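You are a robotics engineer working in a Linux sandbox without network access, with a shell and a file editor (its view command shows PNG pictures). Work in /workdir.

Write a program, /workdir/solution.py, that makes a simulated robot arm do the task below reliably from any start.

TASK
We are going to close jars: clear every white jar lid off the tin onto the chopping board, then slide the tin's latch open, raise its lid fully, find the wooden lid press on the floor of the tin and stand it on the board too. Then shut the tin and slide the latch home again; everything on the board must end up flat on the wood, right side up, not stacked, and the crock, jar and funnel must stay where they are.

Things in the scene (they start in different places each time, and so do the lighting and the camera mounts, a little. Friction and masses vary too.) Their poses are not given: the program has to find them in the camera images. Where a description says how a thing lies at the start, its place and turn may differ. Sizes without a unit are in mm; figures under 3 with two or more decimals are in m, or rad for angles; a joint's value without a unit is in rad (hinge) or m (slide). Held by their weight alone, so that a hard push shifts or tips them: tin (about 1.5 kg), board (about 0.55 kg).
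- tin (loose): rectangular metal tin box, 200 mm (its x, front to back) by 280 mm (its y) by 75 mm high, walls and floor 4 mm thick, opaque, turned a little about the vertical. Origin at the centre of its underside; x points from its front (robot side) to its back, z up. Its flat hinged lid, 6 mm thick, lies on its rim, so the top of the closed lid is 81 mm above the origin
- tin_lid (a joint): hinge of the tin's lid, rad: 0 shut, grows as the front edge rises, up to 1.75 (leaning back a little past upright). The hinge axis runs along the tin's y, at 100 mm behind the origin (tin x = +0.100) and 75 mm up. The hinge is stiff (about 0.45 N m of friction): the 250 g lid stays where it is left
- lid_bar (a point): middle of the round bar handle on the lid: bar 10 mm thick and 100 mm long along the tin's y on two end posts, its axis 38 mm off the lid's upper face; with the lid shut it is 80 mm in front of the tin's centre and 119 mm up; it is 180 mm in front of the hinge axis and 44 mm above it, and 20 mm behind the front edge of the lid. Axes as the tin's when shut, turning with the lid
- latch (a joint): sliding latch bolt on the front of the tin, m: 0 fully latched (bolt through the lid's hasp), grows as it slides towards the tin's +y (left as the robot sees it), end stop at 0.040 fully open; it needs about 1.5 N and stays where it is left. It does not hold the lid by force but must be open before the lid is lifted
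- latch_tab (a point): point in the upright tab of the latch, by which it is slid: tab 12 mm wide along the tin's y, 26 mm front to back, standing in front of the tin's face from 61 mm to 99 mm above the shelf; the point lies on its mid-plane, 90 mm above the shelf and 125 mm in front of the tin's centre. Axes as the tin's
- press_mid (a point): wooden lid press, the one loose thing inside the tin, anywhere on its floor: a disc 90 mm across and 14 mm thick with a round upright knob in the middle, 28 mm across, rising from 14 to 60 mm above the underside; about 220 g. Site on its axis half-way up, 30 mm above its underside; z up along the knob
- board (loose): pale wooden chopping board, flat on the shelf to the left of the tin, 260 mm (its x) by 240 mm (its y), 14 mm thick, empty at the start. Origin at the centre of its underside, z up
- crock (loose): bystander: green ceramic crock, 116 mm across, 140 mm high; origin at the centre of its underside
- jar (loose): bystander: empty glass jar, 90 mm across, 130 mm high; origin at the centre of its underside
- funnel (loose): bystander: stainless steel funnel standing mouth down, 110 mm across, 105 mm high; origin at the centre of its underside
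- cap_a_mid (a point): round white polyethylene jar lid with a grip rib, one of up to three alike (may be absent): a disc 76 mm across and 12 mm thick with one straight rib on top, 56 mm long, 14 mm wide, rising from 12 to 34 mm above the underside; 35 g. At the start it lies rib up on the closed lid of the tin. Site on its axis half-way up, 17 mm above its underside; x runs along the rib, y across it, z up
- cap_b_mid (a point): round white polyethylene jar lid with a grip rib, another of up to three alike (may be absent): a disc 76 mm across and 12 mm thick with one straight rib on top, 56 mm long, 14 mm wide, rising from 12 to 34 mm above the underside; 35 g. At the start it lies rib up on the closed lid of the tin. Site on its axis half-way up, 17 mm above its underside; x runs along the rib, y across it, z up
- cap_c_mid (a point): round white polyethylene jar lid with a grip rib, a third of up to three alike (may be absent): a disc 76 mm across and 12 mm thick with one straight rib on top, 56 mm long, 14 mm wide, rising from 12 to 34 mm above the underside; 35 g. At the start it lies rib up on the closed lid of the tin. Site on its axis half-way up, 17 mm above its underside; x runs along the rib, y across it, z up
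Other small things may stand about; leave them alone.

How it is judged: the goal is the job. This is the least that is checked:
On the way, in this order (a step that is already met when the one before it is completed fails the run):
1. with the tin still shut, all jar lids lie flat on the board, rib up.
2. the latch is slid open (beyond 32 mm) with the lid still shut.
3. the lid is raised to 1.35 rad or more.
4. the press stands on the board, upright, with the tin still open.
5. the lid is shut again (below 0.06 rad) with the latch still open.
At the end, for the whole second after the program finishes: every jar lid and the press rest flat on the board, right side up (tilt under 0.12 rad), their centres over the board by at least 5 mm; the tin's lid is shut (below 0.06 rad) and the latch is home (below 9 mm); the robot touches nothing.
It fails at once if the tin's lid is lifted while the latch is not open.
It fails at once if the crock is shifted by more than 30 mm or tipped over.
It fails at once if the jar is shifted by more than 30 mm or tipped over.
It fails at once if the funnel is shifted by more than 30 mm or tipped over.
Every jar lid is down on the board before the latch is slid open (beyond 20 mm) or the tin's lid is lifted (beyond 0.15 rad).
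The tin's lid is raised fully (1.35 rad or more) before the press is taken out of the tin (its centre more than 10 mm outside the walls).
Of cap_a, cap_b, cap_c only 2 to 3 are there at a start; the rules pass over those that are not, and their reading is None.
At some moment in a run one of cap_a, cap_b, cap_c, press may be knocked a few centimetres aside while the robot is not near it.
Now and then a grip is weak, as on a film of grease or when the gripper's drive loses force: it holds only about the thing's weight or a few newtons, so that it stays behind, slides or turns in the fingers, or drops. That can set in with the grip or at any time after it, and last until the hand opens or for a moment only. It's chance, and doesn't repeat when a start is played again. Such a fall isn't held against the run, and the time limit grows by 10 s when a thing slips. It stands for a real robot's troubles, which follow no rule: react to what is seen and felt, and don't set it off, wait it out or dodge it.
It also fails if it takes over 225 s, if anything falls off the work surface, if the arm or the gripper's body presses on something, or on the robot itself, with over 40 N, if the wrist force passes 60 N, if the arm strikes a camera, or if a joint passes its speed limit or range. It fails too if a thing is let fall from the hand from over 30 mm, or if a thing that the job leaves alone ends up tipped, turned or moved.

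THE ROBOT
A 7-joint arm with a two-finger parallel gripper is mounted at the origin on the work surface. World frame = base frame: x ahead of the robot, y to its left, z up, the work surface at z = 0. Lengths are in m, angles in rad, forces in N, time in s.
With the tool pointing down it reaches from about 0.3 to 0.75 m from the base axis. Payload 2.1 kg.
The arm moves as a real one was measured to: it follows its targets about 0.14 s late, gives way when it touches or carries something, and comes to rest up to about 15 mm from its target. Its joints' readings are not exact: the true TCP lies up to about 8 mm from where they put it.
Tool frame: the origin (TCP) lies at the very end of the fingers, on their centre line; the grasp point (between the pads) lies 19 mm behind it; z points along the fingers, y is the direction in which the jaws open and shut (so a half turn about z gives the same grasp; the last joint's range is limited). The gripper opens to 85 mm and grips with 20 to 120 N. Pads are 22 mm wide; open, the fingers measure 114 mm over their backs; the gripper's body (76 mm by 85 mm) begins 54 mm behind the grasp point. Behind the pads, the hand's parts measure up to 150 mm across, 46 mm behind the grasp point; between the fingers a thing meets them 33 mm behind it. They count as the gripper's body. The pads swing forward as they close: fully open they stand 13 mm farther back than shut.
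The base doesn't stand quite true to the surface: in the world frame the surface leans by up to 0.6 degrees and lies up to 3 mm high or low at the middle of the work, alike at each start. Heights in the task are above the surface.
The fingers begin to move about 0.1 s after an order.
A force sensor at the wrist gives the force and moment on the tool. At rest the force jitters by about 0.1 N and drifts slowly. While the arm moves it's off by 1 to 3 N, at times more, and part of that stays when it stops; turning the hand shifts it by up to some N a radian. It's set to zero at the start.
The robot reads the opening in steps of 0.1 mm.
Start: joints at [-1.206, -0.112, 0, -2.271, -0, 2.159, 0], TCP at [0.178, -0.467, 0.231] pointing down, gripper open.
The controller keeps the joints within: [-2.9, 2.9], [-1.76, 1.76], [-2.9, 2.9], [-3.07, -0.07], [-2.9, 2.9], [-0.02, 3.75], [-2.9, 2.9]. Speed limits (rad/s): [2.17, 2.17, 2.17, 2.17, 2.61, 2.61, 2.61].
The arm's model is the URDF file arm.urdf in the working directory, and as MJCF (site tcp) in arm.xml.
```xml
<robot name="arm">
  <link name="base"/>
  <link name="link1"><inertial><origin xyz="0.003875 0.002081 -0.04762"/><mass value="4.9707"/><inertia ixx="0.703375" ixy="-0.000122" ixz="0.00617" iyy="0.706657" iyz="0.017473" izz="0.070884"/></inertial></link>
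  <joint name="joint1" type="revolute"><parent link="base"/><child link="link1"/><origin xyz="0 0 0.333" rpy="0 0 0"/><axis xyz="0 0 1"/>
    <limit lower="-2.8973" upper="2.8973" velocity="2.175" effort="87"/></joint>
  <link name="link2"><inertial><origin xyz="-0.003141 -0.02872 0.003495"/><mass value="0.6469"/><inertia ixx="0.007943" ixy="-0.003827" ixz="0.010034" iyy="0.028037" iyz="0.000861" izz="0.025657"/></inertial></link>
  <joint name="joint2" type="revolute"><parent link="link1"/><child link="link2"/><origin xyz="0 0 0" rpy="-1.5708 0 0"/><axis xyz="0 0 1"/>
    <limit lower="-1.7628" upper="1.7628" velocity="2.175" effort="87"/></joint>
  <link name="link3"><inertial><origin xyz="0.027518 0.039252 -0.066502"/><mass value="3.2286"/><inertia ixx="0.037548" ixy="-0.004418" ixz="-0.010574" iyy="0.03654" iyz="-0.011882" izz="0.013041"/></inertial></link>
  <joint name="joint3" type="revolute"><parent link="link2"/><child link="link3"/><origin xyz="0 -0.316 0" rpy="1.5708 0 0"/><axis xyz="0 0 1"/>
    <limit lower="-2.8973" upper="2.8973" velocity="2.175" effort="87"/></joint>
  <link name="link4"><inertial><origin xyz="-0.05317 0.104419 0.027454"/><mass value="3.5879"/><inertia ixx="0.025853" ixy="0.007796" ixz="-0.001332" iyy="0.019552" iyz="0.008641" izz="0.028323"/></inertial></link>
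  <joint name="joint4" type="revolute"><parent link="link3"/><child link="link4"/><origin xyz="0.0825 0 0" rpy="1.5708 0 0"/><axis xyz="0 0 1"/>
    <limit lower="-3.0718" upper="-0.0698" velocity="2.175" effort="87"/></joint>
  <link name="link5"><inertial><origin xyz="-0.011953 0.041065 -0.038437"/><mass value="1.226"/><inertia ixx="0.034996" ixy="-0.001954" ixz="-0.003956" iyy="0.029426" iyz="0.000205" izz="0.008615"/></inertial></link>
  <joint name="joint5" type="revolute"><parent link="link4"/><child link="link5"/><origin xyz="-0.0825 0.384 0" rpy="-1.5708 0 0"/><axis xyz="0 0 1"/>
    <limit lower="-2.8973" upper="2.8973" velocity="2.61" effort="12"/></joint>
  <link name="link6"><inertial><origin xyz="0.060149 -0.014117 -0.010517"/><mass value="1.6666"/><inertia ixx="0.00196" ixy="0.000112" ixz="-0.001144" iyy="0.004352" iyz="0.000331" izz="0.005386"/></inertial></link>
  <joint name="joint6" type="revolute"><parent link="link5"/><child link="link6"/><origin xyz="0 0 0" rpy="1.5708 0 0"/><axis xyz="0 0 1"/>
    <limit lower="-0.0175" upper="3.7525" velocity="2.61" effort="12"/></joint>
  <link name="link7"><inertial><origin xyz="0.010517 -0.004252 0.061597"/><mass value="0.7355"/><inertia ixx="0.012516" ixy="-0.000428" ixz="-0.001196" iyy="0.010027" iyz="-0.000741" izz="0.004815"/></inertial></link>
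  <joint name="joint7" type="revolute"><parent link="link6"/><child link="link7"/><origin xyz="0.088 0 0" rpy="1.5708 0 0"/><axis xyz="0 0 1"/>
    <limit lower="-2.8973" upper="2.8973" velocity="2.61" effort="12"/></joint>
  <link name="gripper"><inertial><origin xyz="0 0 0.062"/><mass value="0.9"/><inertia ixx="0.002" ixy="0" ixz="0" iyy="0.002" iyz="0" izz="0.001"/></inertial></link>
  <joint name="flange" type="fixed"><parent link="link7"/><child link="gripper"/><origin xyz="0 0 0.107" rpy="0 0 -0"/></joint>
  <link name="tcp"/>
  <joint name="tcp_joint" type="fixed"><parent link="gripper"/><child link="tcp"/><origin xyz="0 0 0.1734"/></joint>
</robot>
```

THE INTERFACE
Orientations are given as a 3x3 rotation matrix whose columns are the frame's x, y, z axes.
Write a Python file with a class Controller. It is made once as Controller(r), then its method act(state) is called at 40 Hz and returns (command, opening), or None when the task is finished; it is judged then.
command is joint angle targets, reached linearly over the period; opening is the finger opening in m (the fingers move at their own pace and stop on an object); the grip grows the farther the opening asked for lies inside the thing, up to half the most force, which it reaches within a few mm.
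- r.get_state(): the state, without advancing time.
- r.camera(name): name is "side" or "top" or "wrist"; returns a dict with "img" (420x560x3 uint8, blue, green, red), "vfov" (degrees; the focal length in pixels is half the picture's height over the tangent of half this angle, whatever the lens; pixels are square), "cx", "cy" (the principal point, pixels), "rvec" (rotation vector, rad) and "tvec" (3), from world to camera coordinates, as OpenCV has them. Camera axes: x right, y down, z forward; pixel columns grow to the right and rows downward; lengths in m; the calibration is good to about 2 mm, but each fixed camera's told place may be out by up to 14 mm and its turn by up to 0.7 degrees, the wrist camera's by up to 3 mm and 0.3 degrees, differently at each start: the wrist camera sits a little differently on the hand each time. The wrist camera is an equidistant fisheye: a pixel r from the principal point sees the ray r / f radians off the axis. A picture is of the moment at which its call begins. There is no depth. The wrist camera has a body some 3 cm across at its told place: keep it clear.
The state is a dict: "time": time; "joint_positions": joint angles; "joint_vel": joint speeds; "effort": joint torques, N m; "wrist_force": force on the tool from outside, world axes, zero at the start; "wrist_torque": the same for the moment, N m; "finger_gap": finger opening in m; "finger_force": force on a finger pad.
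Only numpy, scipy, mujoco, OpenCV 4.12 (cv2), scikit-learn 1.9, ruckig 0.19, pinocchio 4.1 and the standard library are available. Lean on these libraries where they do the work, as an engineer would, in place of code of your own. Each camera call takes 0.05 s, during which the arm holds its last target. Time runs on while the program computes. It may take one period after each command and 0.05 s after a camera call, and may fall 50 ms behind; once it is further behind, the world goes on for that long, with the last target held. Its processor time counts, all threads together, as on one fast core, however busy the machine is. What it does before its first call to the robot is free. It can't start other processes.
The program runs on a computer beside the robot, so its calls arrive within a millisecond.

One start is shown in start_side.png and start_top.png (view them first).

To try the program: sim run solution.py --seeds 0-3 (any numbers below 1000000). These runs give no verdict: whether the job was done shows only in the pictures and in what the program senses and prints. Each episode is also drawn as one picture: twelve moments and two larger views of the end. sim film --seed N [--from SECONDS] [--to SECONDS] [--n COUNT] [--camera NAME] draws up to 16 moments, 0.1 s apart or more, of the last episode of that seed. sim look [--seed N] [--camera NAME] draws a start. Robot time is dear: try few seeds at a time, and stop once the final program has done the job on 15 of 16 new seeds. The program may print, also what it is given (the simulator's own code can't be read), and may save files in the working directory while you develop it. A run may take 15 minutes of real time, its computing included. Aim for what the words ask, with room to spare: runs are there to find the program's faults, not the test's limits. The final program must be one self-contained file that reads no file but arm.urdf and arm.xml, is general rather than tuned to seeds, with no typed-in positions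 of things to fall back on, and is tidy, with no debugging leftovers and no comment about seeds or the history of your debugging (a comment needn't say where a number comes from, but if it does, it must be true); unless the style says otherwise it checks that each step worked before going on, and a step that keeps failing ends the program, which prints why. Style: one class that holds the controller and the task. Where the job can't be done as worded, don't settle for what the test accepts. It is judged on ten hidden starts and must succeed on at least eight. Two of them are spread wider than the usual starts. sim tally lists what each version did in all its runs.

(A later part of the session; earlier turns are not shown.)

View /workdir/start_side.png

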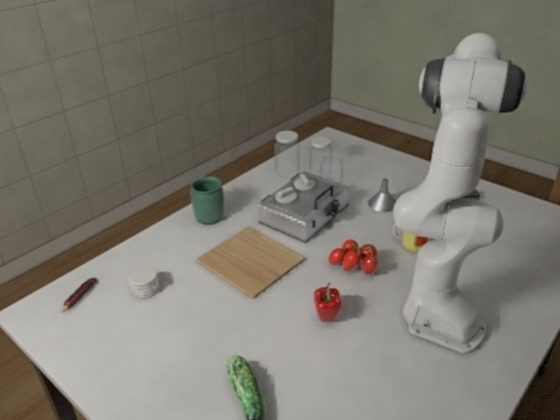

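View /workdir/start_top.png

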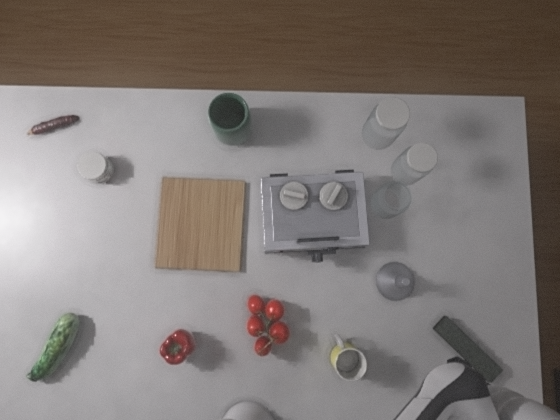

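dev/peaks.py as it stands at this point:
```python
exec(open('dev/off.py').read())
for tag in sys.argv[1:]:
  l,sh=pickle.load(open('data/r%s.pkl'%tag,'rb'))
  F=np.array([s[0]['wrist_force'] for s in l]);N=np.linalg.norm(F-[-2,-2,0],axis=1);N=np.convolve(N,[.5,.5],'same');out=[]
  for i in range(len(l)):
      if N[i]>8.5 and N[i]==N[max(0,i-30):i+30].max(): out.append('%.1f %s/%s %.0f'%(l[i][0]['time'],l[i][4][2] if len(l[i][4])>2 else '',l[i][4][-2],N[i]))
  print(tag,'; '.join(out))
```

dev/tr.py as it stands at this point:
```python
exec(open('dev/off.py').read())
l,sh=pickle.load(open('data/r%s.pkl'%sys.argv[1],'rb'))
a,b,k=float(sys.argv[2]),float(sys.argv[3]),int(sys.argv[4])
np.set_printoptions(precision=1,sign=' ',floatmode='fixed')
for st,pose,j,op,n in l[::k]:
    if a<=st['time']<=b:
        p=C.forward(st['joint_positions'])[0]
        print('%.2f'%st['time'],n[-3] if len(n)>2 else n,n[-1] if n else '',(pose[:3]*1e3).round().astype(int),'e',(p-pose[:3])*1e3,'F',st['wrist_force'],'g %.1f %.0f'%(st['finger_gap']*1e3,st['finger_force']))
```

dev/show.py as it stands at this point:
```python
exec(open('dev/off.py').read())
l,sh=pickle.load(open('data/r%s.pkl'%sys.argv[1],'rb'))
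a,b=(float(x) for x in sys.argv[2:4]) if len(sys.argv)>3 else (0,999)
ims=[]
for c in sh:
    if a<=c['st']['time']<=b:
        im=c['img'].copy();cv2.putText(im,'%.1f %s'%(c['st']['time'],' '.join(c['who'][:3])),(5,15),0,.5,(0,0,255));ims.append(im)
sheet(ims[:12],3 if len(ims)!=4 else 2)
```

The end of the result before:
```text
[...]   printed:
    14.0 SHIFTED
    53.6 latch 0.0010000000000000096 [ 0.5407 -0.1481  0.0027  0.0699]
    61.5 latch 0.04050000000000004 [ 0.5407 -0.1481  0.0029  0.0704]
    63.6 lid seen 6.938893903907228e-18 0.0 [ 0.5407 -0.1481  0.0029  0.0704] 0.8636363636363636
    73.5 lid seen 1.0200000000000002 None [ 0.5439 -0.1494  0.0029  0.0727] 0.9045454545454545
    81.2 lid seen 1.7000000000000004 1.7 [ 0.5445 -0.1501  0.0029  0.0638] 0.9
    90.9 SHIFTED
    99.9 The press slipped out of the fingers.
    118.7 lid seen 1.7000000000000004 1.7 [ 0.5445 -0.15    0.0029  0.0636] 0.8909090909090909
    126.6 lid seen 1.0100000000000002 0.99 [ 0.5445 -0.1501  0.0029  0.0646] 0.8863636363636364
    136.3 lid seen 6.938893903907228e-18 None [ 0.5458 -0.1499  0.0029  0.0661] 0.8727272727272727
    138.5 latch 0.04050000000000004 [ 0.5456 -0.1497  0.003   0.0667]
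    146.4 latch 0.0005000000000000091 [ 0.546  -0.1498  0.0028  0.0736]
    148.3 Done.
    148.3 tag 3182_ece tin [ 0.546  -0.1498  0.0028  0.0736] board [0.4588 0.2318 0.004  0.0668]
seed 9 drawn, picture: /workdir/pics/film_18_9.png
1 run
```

```bash
cd /workdir; python3 dev/peaks.py 7719_0b1 3182_ece; python3 dev/tr.py 7719_0b1 71 92 12 | cut -c1-100; python3 dev/show.py 7719_0b1 60 100; cp m.png m2.png; python3 dev/show.py 3182_ece 92 116
```

View /workdir/m2.png

```text
7719_0b1 6.3 transfer/move 9; 8.6 transfer/jaws 9; 34.6 transfer/transfer 19; 44.2 move/move 13; 50.8 swing/move 9; 52.9 swing/swing 10; 59.1 swing/move 9; 61.1 swing/move 9; 66.8 swing/move 9
3182_ece 13.3 transfer/jaws 38; 48.5 transfer/transfer 15; 56.8 move/move 11; 57.8 move/move 13; 129.9 swing/swing 9; 133.7 swing/swing 12; 142.7 move/move 10
71.36 travel follow [ 608  214  323] e [ 0.6  2.4 -1.0] F [ 3.2  1.9 -1.4] g 25.9 0
71.66 travel follow [ 608  108  323] e [ 1.7 -1.4 -0.3] F [ 4.2 -0.6  0.3] g 25.9 0
71.96 travel follow [608 -26 322] e [-0.1  1.8 -0.4] F [ 1.6 -1.2  2.2] g 25.9 0
72.26 travel follow [608 -85 322] e [-2.2 -0.1  1.7] F [ 2.7 -0.9  0.4] g 25.9 0
72.56 look_in_tin wait [608 -87 322] e [-0.8  0.6 -0.6] F [ 2.6  0.1 -0.4] g 25.9 0
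72.91 travel follow [606 -76 322] e [ 0.9 -1.7 -0.1] F [ 2.5 -2.3  0.0] g 35.5 0
73.21 travel follow [596 -23 320] e [ 1.7  0.6 -0.9] F [ 2.6  1.9 -0.2] g 54.0 0
73.51 travel follow [595 -19 314] e [-0.3 -0.6  0.6] F [ 3.2 -0.0  1.7] g 54.0 0
73.81 travel follow [595 -19 241] e [-0.2  0.3  0.4] F [ 2.1  1.5  0.0] g 54.0 0
74.11 travel follow [595 -19 173] e [-0.3 -0.1  0.6] F [ 2.9  0.1 -1.8] g 54.0 0
74.41 transfer wait [595 -19 170] e [-0.5  0.2  0.9] F [ 2.6  0.0 -0.0] g 54.0 0
74.76 pick follow [595 -19 155] e [ 0.1  0.1  0.0] F [ 1.9 -1.2  1.7] g 46.0 0
75.06 pick follow [594 -19  95] e [ 0.6 -0.0  0.2] F [ 2.2  0.8 -2.2] g 46.0 0
75.36 seize follow [594 -19  87] e [ 0.5  0.1  0.6] F [ 1.9 -0.5  1.0] g 46.0 0
75.66 seize follow [594 -19  53] e [ 0.2  0.1 -0.1] F [ 2.2  0.7 -1.7] g 46.0 0
75.96 seize wait [594 -19  45] e [ 0.2  0.1  0.6] F [ 2.9  0.1  0.3] g 46.0 0
76.26 carry follow [594 -19  45] e [ 0.4  0.0  0.9] F [ 2.3 -0.1  1.3] g 25.9 60
76.56 carry follow [613 -55  46] e [-0.7  4.6  0.4] F [ 1.5  2.5  1.6] g 25.9 59
76.86 carry follow [ 660 -141   48] e [-1.4 -1.7 -0.8] F [-0.8 -1.3  0.4] g 25.9 59
77.16 carry follow [ 676 -171   48] e [-1.2 -0.5 -1.2] F [ 0.9  0.2 -1.1] g 25.9 59
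77.46 let_go wait [ 676 -171   48] e [-0.4 -0.9 -0.6] F [ 0.2 -0.3 -0.4] g 31.9 0
77.76 transfer follow [ 676 -171   68] e [ 1.7 -0.2 -1.0] F [ 3.6  0.0 -2.0] g 31.9 0
78.06 transfer follow [ 676 -171  117] e [ 1.6 -0.1 -0.2] F [ 3.0 -0.1  1.0] g 31.9 0
78.36 travel follow [ 676 -171  130] e [ 0.5  0.2 -0.4] F [ 2.8 -1.3 -3.1] g 31.9 0
78.66 travel follow [ 676 -171  219] e [ 0.5  0.1  0.5] F [ 2.8  0.1  1.0] g 31.9 0
78.96 travel follow [ 676 -171  308] e [-0.3 -0.0 -0.8] F [ 3.4 -0.1  2.2] g 31.9 0
79.26 travel follow [ 675 -170  320] e [-0.5 -0.1  0.8] F [ 2.9 -0.8  0.5] g 31.9 0
79.56 travel follow [ 668 -123  320] e [ 0.4 -1.7 -0.5] F [ 3.3 -2.1  0.5] g 31.9 0
79.86 travel follow [ 645   11  321] e [ 1.0  1.4 -0.5] F [ 1.8  0.7 -1.6] g 31.9 0
80.16 travel follow [ 621  158  322] e [-0.2 -1.1 -0.4] F [ 0.8  4.3  0.7] g 31.9 0
80.46 travel follow [ 609  228  323] e [-2.0 -1.0  1.6] F [ 1.9  0.6  0.3] g 31.9 0
80.76 look_at wait [ 608  232  323] e [-0.5 -0.6 -0.6] F [ 2.4  0.1  0.1] g 31.9 0
81.19 travel follow [ 608  229  323] e [ 0.3  0.3  0.3] F [ 2.4  1.2 -0.1] g 31.9 0
81.49 travel follow [ 608  162  323] e [ 2.1  0.5 -1.0] F [ 2.1  2.1 -1.6] g 31.9 0
81.79 travel follow [ 608   26  322] e [ 0.6  0.8 -0.1] F [ 1.8 -0.6  0.5] g 31.9 0
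82.09 travel follow [608 -73 322] e [-2.3  0.2  1.2] F [ 1.4 -2.5  0.7] g 31.9 0
82.39 look_in_tin wait [608 -87 322] e [-1.3  0.6 -0.3] F [ 2.3 -0.1 -0.1] g 31.9 0
82.74 travel follow [608 -87 322] e [-0.6  0.5  0.6] F [ 2.4  0.2  0.2] g 31.9 0
83.04 travel follow [ 615 -101  322] e [ 2.8 -1.9 -1.7] F [ 2.8 -0.9  0.8] g 54.0 0
83.34 travel follow [ 632 -132  321] e [ 0.2 -0.0  0.8] F [ 1.9 -0.4  1.6] g 54.0 0
83.64 travel follow [ 639 -146  320] e [-0.8 -0.4 -0.2] F [ 1.3 -0.2  0.1] g 54.0 0
83.94 travel follow [ 639 -146  304] e [-1.3 -0.3  0.8] F [ 2.2  0.9  3.2] g 54.0 0
84.24 travel follow [ 639 -146  216] e [ 0.6  0.3 -0.4] F [ 1.8  0.0  0.5] g 54.0 0
84.54 travel follow [ 639 -146  162] e [-0.3  0.2  1.3] F [ 0.8  0.1 -0.6] g 54.0 0
84.84 transfer wait [ 639 -146  161] e [-0.4  0.3  1.0] F [ 1.0 -0.1  0.4] g 54.0 0
85.19 pick follow [ 646 -152  138] e [-0.7 -1.0 -0.5] F [-0.5 -0.6  1.2] g 46.0 0
85.49 pick follow [ 661 -164   88] e [ 0.3  0.2  1.0] F [ 1.3 -0.2 -1.4] g 46.0 0
85.79 seize follow [ 664 -165   80] e [-0.0  0.0  0.3] F [-0.1  1.2  1.3] g 46.0 0
86.09 seize follow [ 674 -173   49] e [ 0.4  1.8  0.1] F [ 0.7 -0.3 -1.2] g 46.0 0
86.39 seize wait [ 675 -174   45] e [-0.4  0.0  0.1] F [ 0.8 -0.6 -0.1] g 43.6 0
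86.69 carry follow [ 674 -173   46] e [ 0.5 -0.3  0.2] F [ 2.0  0.1 -2.7] g 26.1 59
86.99 carry follow [ 659 -162   97] e [ 2.0 -1.5 -5.1] F [ 0.9 -3.3 -3.1] g 26.1 59
87.29 carry follow [ 633 -142  179] e [-0.5  1.3 -0.3] F [ 0.2  0.2 -0.5] g 26.1 59
87.59 carry follow [ 628 -139  194] e [-1.1  0.1 -2.3] F [ 1.0 -1.0 -3.0] g 26.1 59
87.89 carry follow [ 616 -104  194] e [ 0.1 -1.5  0.3] F [ 1.9 -0.5 -2.0] g 26.1 59
88.19 carry follow [ 575    4  194] e [ 0.6  0.8 -1.1] F [ 2.5 -1.1 -1.6] g 26.1 59
88.49 carry follow [ 531  123  194] e [ 0.0 -2.0 -0.9] F [ 2.5  2.5 -4.0] g 26.1 59
88.79 carry follow [ 511  176  194] e [-0.5 -0.6 -0.5] F [ 2.5  1.0 -2.5] g 26.1 59
89.09 carry follow [ 510  179  187] e [-0.5 -0.6  1.5] F [ 3.3  0.2  0.4] g 26.1 59
89.39 carry follow [ 510  179  121] e [-0.5 -0.5  1.4] F [ 3.4  0.2 -4.8] g 26.1 59
89.69 transfer wait [ 510  179  102] e [-0.2 -0.4 -0.6] F [ 2.6  0.2 -2.6] g 26.1 59
89.99 transfer follow [ 510  179  100] e [ 0.1 -0.3  1.0] F [ 2.6  0.4 -1.7] g 26.1 59
90.29 transfer follow [ 510  179   82] e [-0.4 -0.5  0.7] F [ 1.7  0.2 -1.9] g 26.1 59
90.59 transfer follow [ 510  179   59] e [ 0.2 -0.2  1.3] F [ 3.3  0.1 -2.0] g 26.1 59
90.89 transfer follow [ 510  179   52] e [ 0.9  0.1  3.7] F [ 2.0 -0.1 -0.4] g 26.1 59
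91.19 let_go wait [ 510  179   52] e [ 0.9  0.0  3.6] F [ 2.6  0.4  0.0] g 32.1 0
91.49 travel follow [ 510  179   52] e [ 1.0  0.1  3.7] F [ 2.6  0.1  0.5] g 50.0 0
91.79 travel follow [ 510  179   83] e [ 3.3  0.8  0.6] F [ 2.2 -0.9 -2.1] g 50.0 0
```

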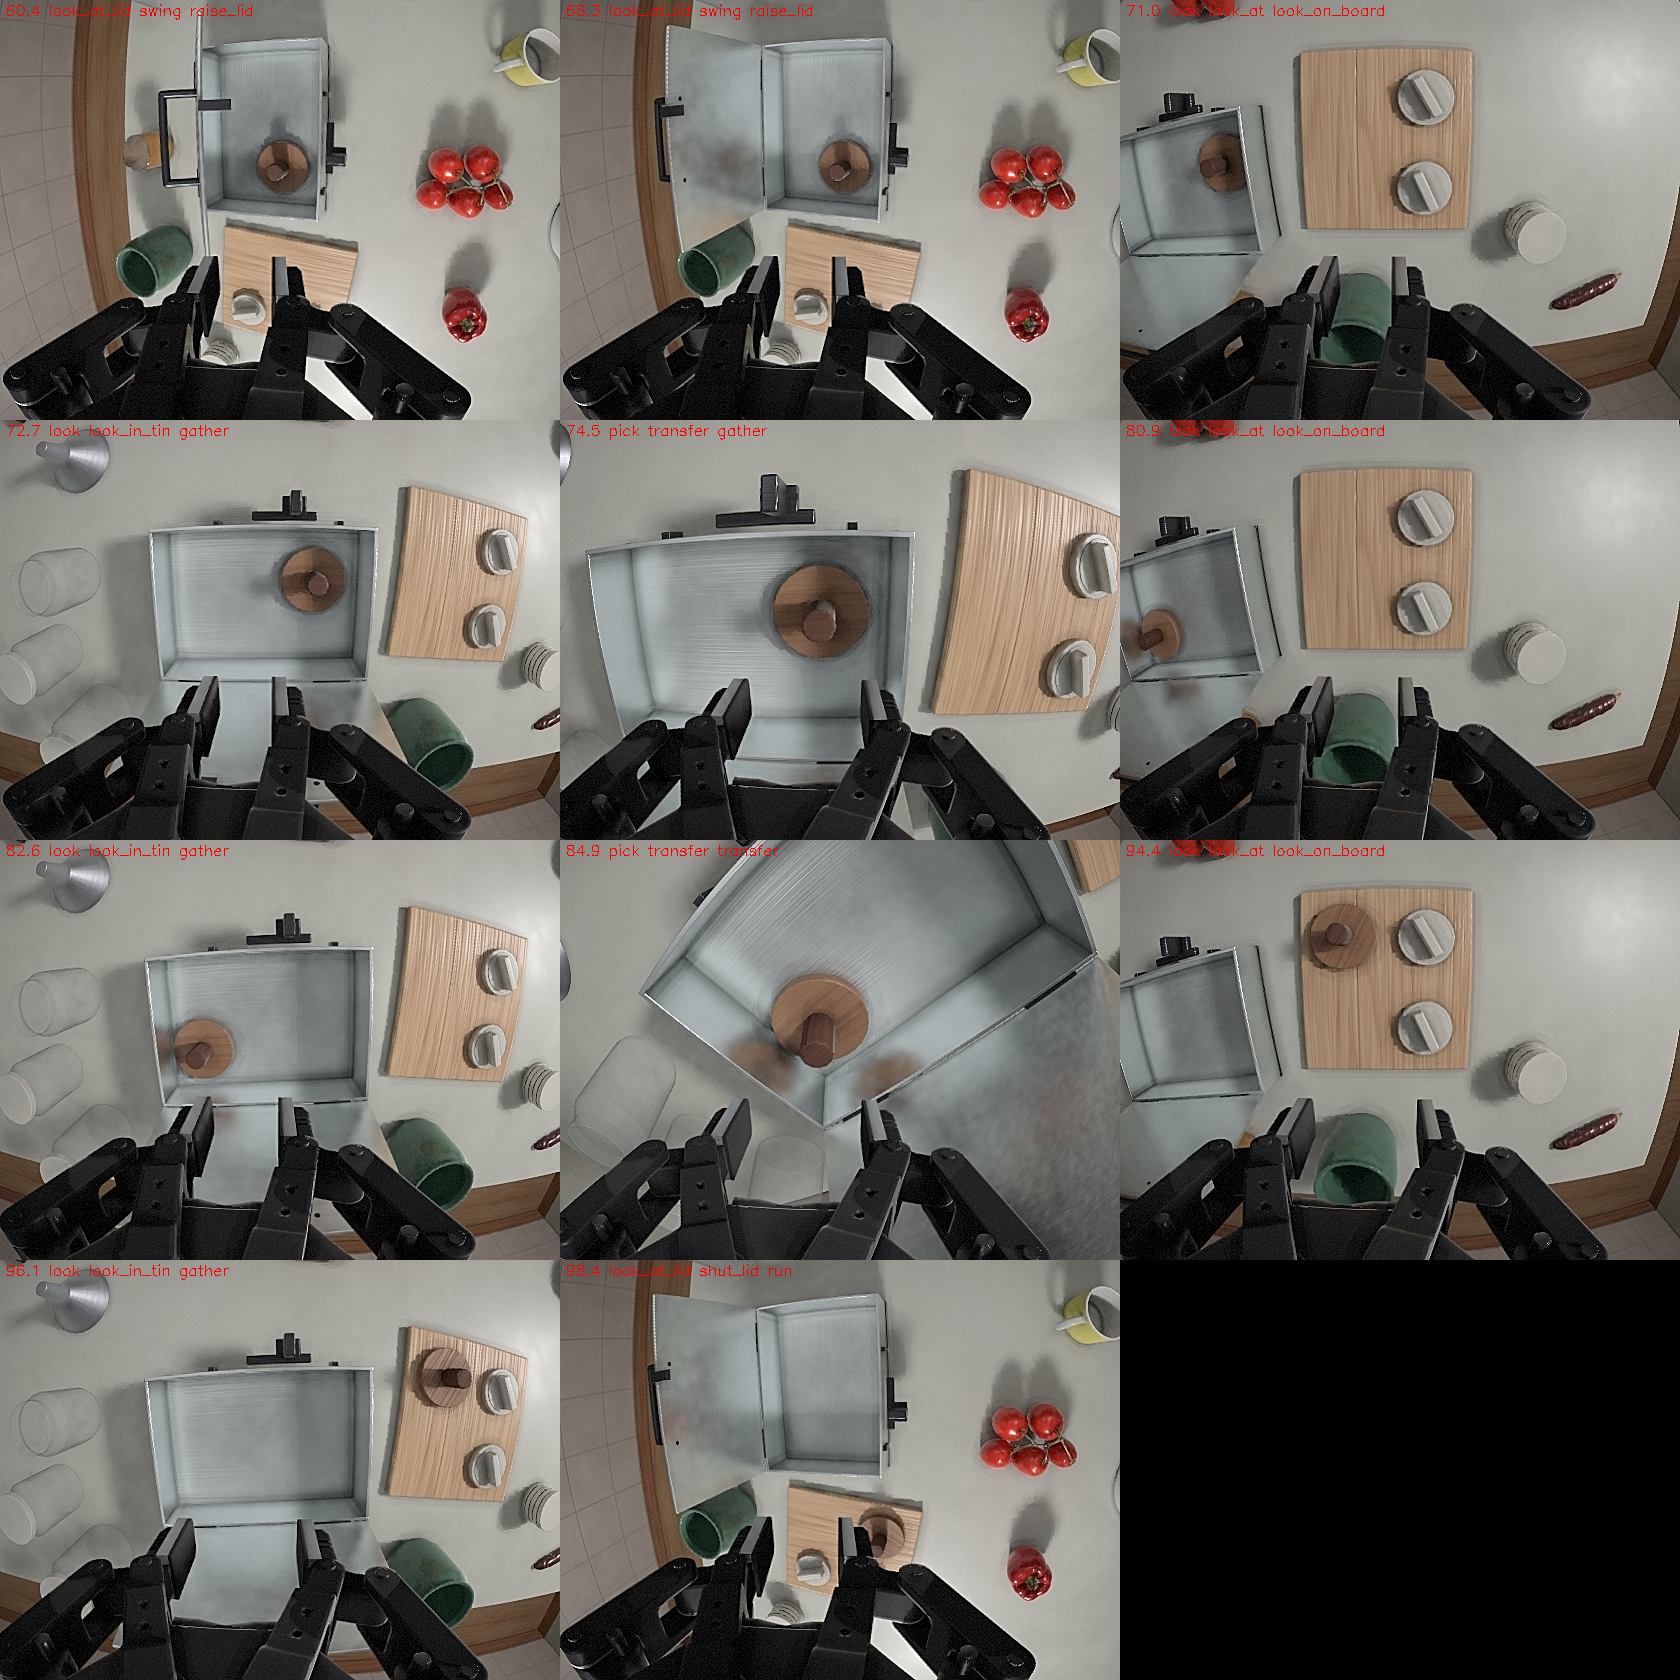

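View /workdir/m.png

```bash
cd /workdir; python3 dev/tr.py 3182_ece 98.6 100 3; python3 dev/tr.py 7719_0b1 16 21 8; python3 dev/show.py 7719_0b1 15 18; cp m.png m2.png
```

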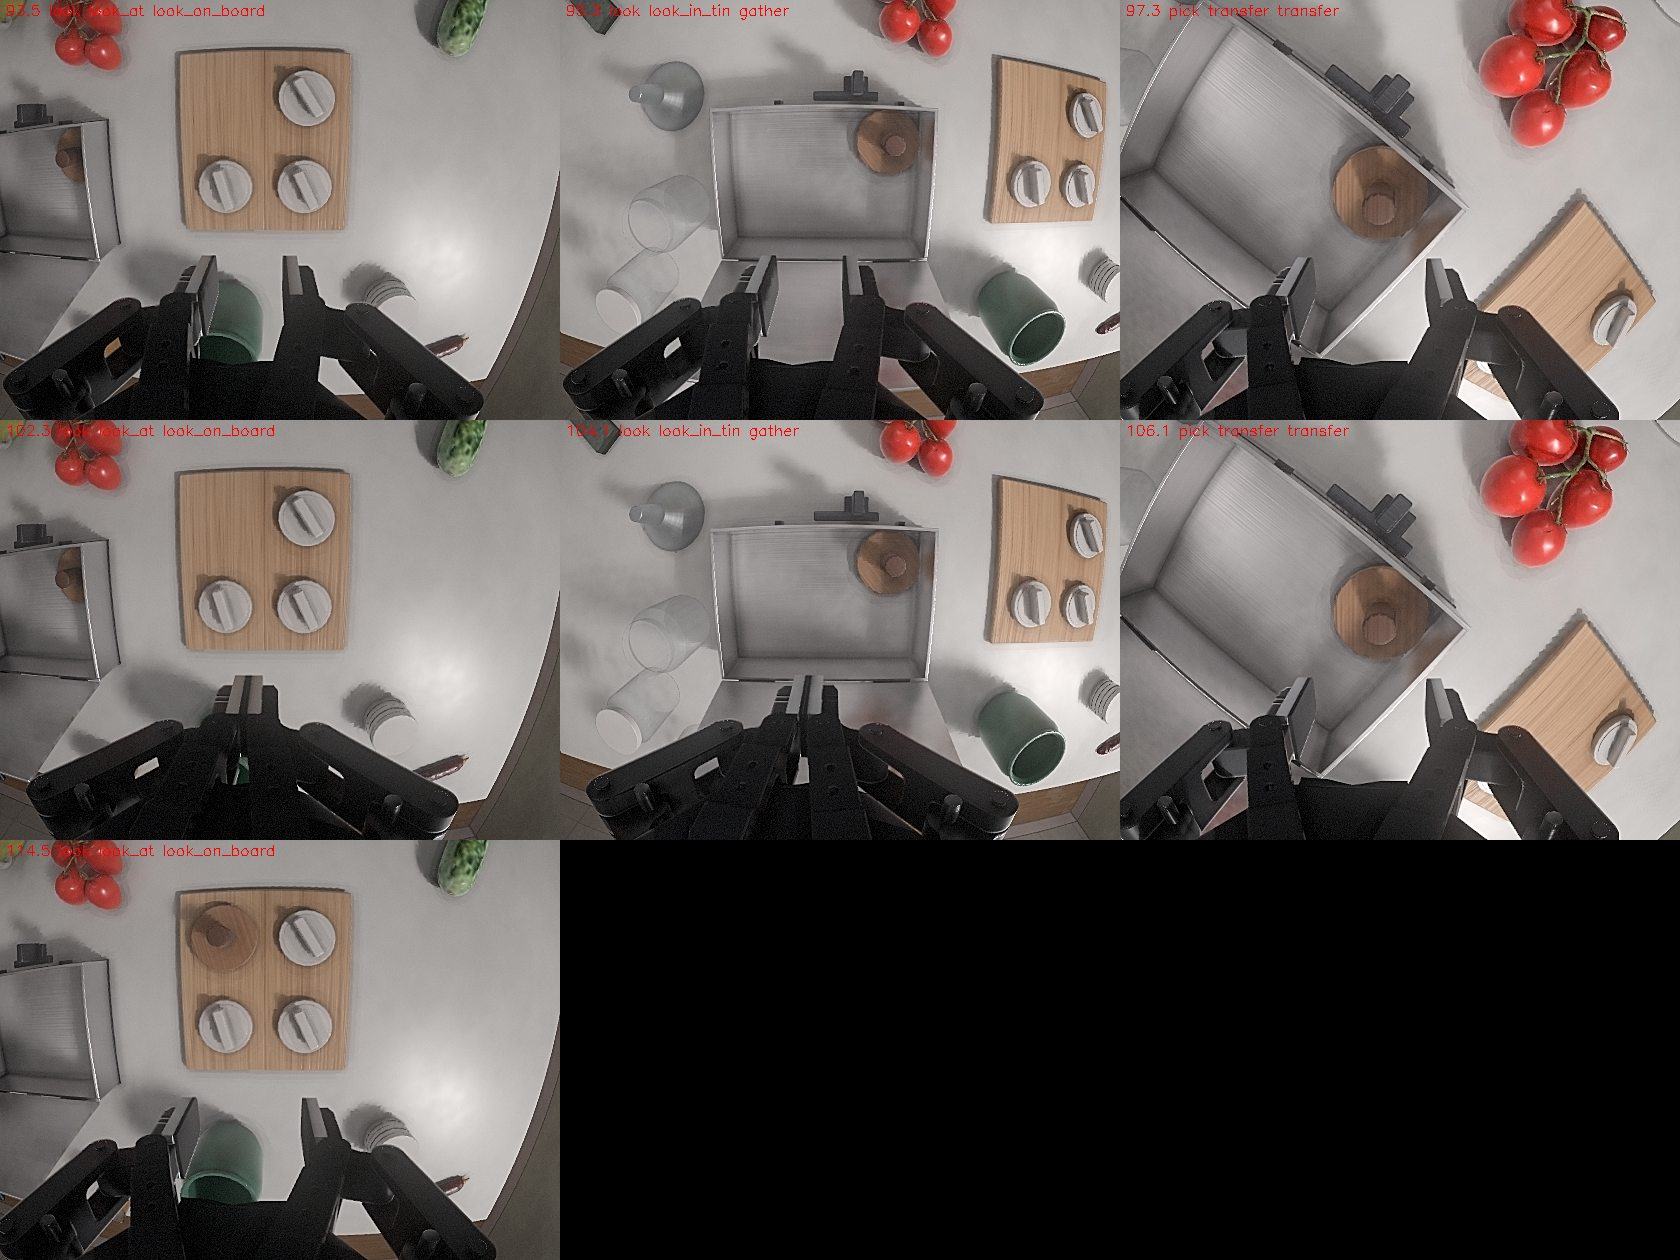

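```text
98.66 seize wait [489 -64  46] e [ 0.2  0.0  0.5] F [-1.2  1.2  0.3] g 46.0 0
98.73 seize wait [489 -64  46] e [ 0.3  0.0  0.5] F [-1.4  1.3 -0.1] g 46.0 0
98.81 seize wait [489 -64  46] e [ 0.2  0.0  0.5] F [-1.5  1.4 -0.3] g 40.2 0
98.88 seize wait [489 -64  46] e [ 0.2  0.1  0.5] F [-4.2  2.2 -0.2] g 29.0 0
98.96 seize wait [489 -64  46] e [ 0.5 -0.1  0.9] F [-2.9  2.2  0.2] g 25.9 59
99.03 carry follow [489 -64  46] e [ 0.5 -0.0  0.8] F [-1.9  1.4  1.7] g 25.9 59
99.11 carry follow [489 -64  48] e [ 0.4 -0.0 -0.5] F [-1.5  1.6 -2.8] g 25.9 59
99.18 carry follow [489 -64  55] e [-0.3  0.1 -3.2] F [-1.8  1.1 -4.0] g 27.3 14
99.26 carry follow [489 -64  69] e [-0.4  0.1 -4.9] F [-1.1  0.9 -3.1] g 27.4 3
99.33 carry follow [489 -64  88] e [ 0.6 -0.1 -4.0] F [-1.8  0.9 -3.5] g 17.6 0
99.41 carry follow [489 -64 112] e [ 2.0 -0.3 -1.3] F [-3.0  1.3 -1.2] g 5.5 0
99.48 carry follow [489 -64 136] e [ 2.3 -0.3  1.0] F [-1.9  2.2  0.1] g 0.0 0
99.56 carry follow [489 -64 159] e [ 1.3 -0.2  1.4] F [-0.2  0.9  1.8] g 0.0 0
99.63 carry follow [489 -64 176] e [-0.3 -0.0  0.3] F [-1.3  2.5  1.6] g 0.0 0
99.71 carry follow [489 -64 188] e [-1.4  0.1 -1.2] F [-1.5  2.1  1.3] g 0.0 0
99.78 carry follow [489 -64 193] e [-1.6  0.1 -1.8] F [-1.5  1.6  0.8] g 0.0 0
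99.86 carry follow [489 -64 194] e [-0.9  0.1 -1.3] F [-1.6  1.6 -0.1] g 0.0 0
99.93 travel follow [489 -64 194] e [-0.3 -0.0 -0.8] F [-1.3  1.2 -1.6] g 0.0 0
16.02 travel follow [650 -83 280] e [ 0.0  0.4  0.3] F [ 3.5 -0.3  1.6] g 20.9 0
16.23 travel follow [626 -84 251] e [ 2.4 -0.4 -1.6] F [ 3.7 -0.5  0.9] g 40.0 0
16.43 travel follow [591 -87 208] e [ 1.6 -0.1 -1.1] F [ 1.0  0.7 -2.6] g 40.0 0
16.62 travel follow [574 -88 187] e [-0.1  0.9  0.9] F [ 1.4  0.0 -0.9] g 40.0 0
16.82 transfer wait [573 -88 186] e [-0.4  0.7  0.6] F [ 2.8  0.2  0.3] g 40.0 0
17.07 pick follow [573 -88 186] e [-0.6  0.5  0.8] F [ 2.8  0.2  2.0] g 40.0 0
17.27 pick follow [573 -89 162] e [-1.0  0.4  1.4] F [ 2.7  0.3  0.4] g 40.0 0
17.48 pick follow [573 -89 146] e [-0.7  0.3 -0.1] F [ 2.6 -0.4 -0.6] g 40.0 0
17.68 seize follow [573 -89 141] e [ 0.0  0.2  0.8] F [ 2.1  0.6  1.7] g 40.0 0
17.88 seize follow [573 -89 117] e [-0.1  0.2 -0.1] F [ 1.8  1.6 -1.4] g 40.0 0
18.07 seize follow [573 -89 102] e [ 0.3  0.1  0.2] F [ 2.8  0.3 -0.7] g 40.0 0
18.27 seize wait [573 -89 101] e [ 0.3  0.2  0.3] F [ 2.6  0.4 -0.1] g 40.0 0
18.48 seize wait [573 -89 101] e [ 0.3  0.1  0.4] F [-1.1  0.3  7.5] g 12.5 61
18.68 carry follow [573 -89 102] e [ 0.4  0.1  0.4] F [ 2.5  0.1 -0.1] g 12.5 60
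18.88 carry follow [575 -89 111] e [ 0.3 -0.4 -3.5] F [ 2.7 -0.0 -0.2] g 12.5 60
19.07 carry follow [576 -89 114] e [ 1.0 -0.7 -0.9] F [ 2.2  0.0  0.3] g 12.5 60
19.27 carry follow [584 -89 114] e [-1.4 -1.2  1.7] F [ 2.7  0.3 -0.4] g 12.5 60
19.48 carry follow [588 -88 114] e [-1.5 -1.2  1.6] F [ 2.5  0.4  0.2] g 12.5 60
19.68 carry follow [588 -88 129] e [ 0.6 -1.1 -1.8] F [ 2.6  1.8 -0.1] g 12.5 60
19.88 carry follow [588 -88 165] e [ 1.8 -0.8 -1.8] F [ 2.8  0.5  1.7] g 12.5 60
20.07 carry follow [588 -88 173] e [ 0.6 -0.3  1.1] F [ 2.6  0.2  0.4] g 12.5 60
20.27 carry follow [589 -79 173] e [ 0.2  0.5  0.5] F [ 2.1 -1.8  0.3] g 12.5 60
20.48 carry follow [595 -37 173] e [-0.9  0.5  0.5] F [ 0.4 -0.6 -1.4] g 12.5 60
20.68 carry follow [ 604   37  173] e [-0.6 -0.8  0.8] F [ 3.5 -0.1 -0.4] g 12.5 60
20.88 carry follow [ 616  128  173] e [ 0.6 -0.9  0.0] F [ 3.3  1.4 -0.4] g 12.5 60
```

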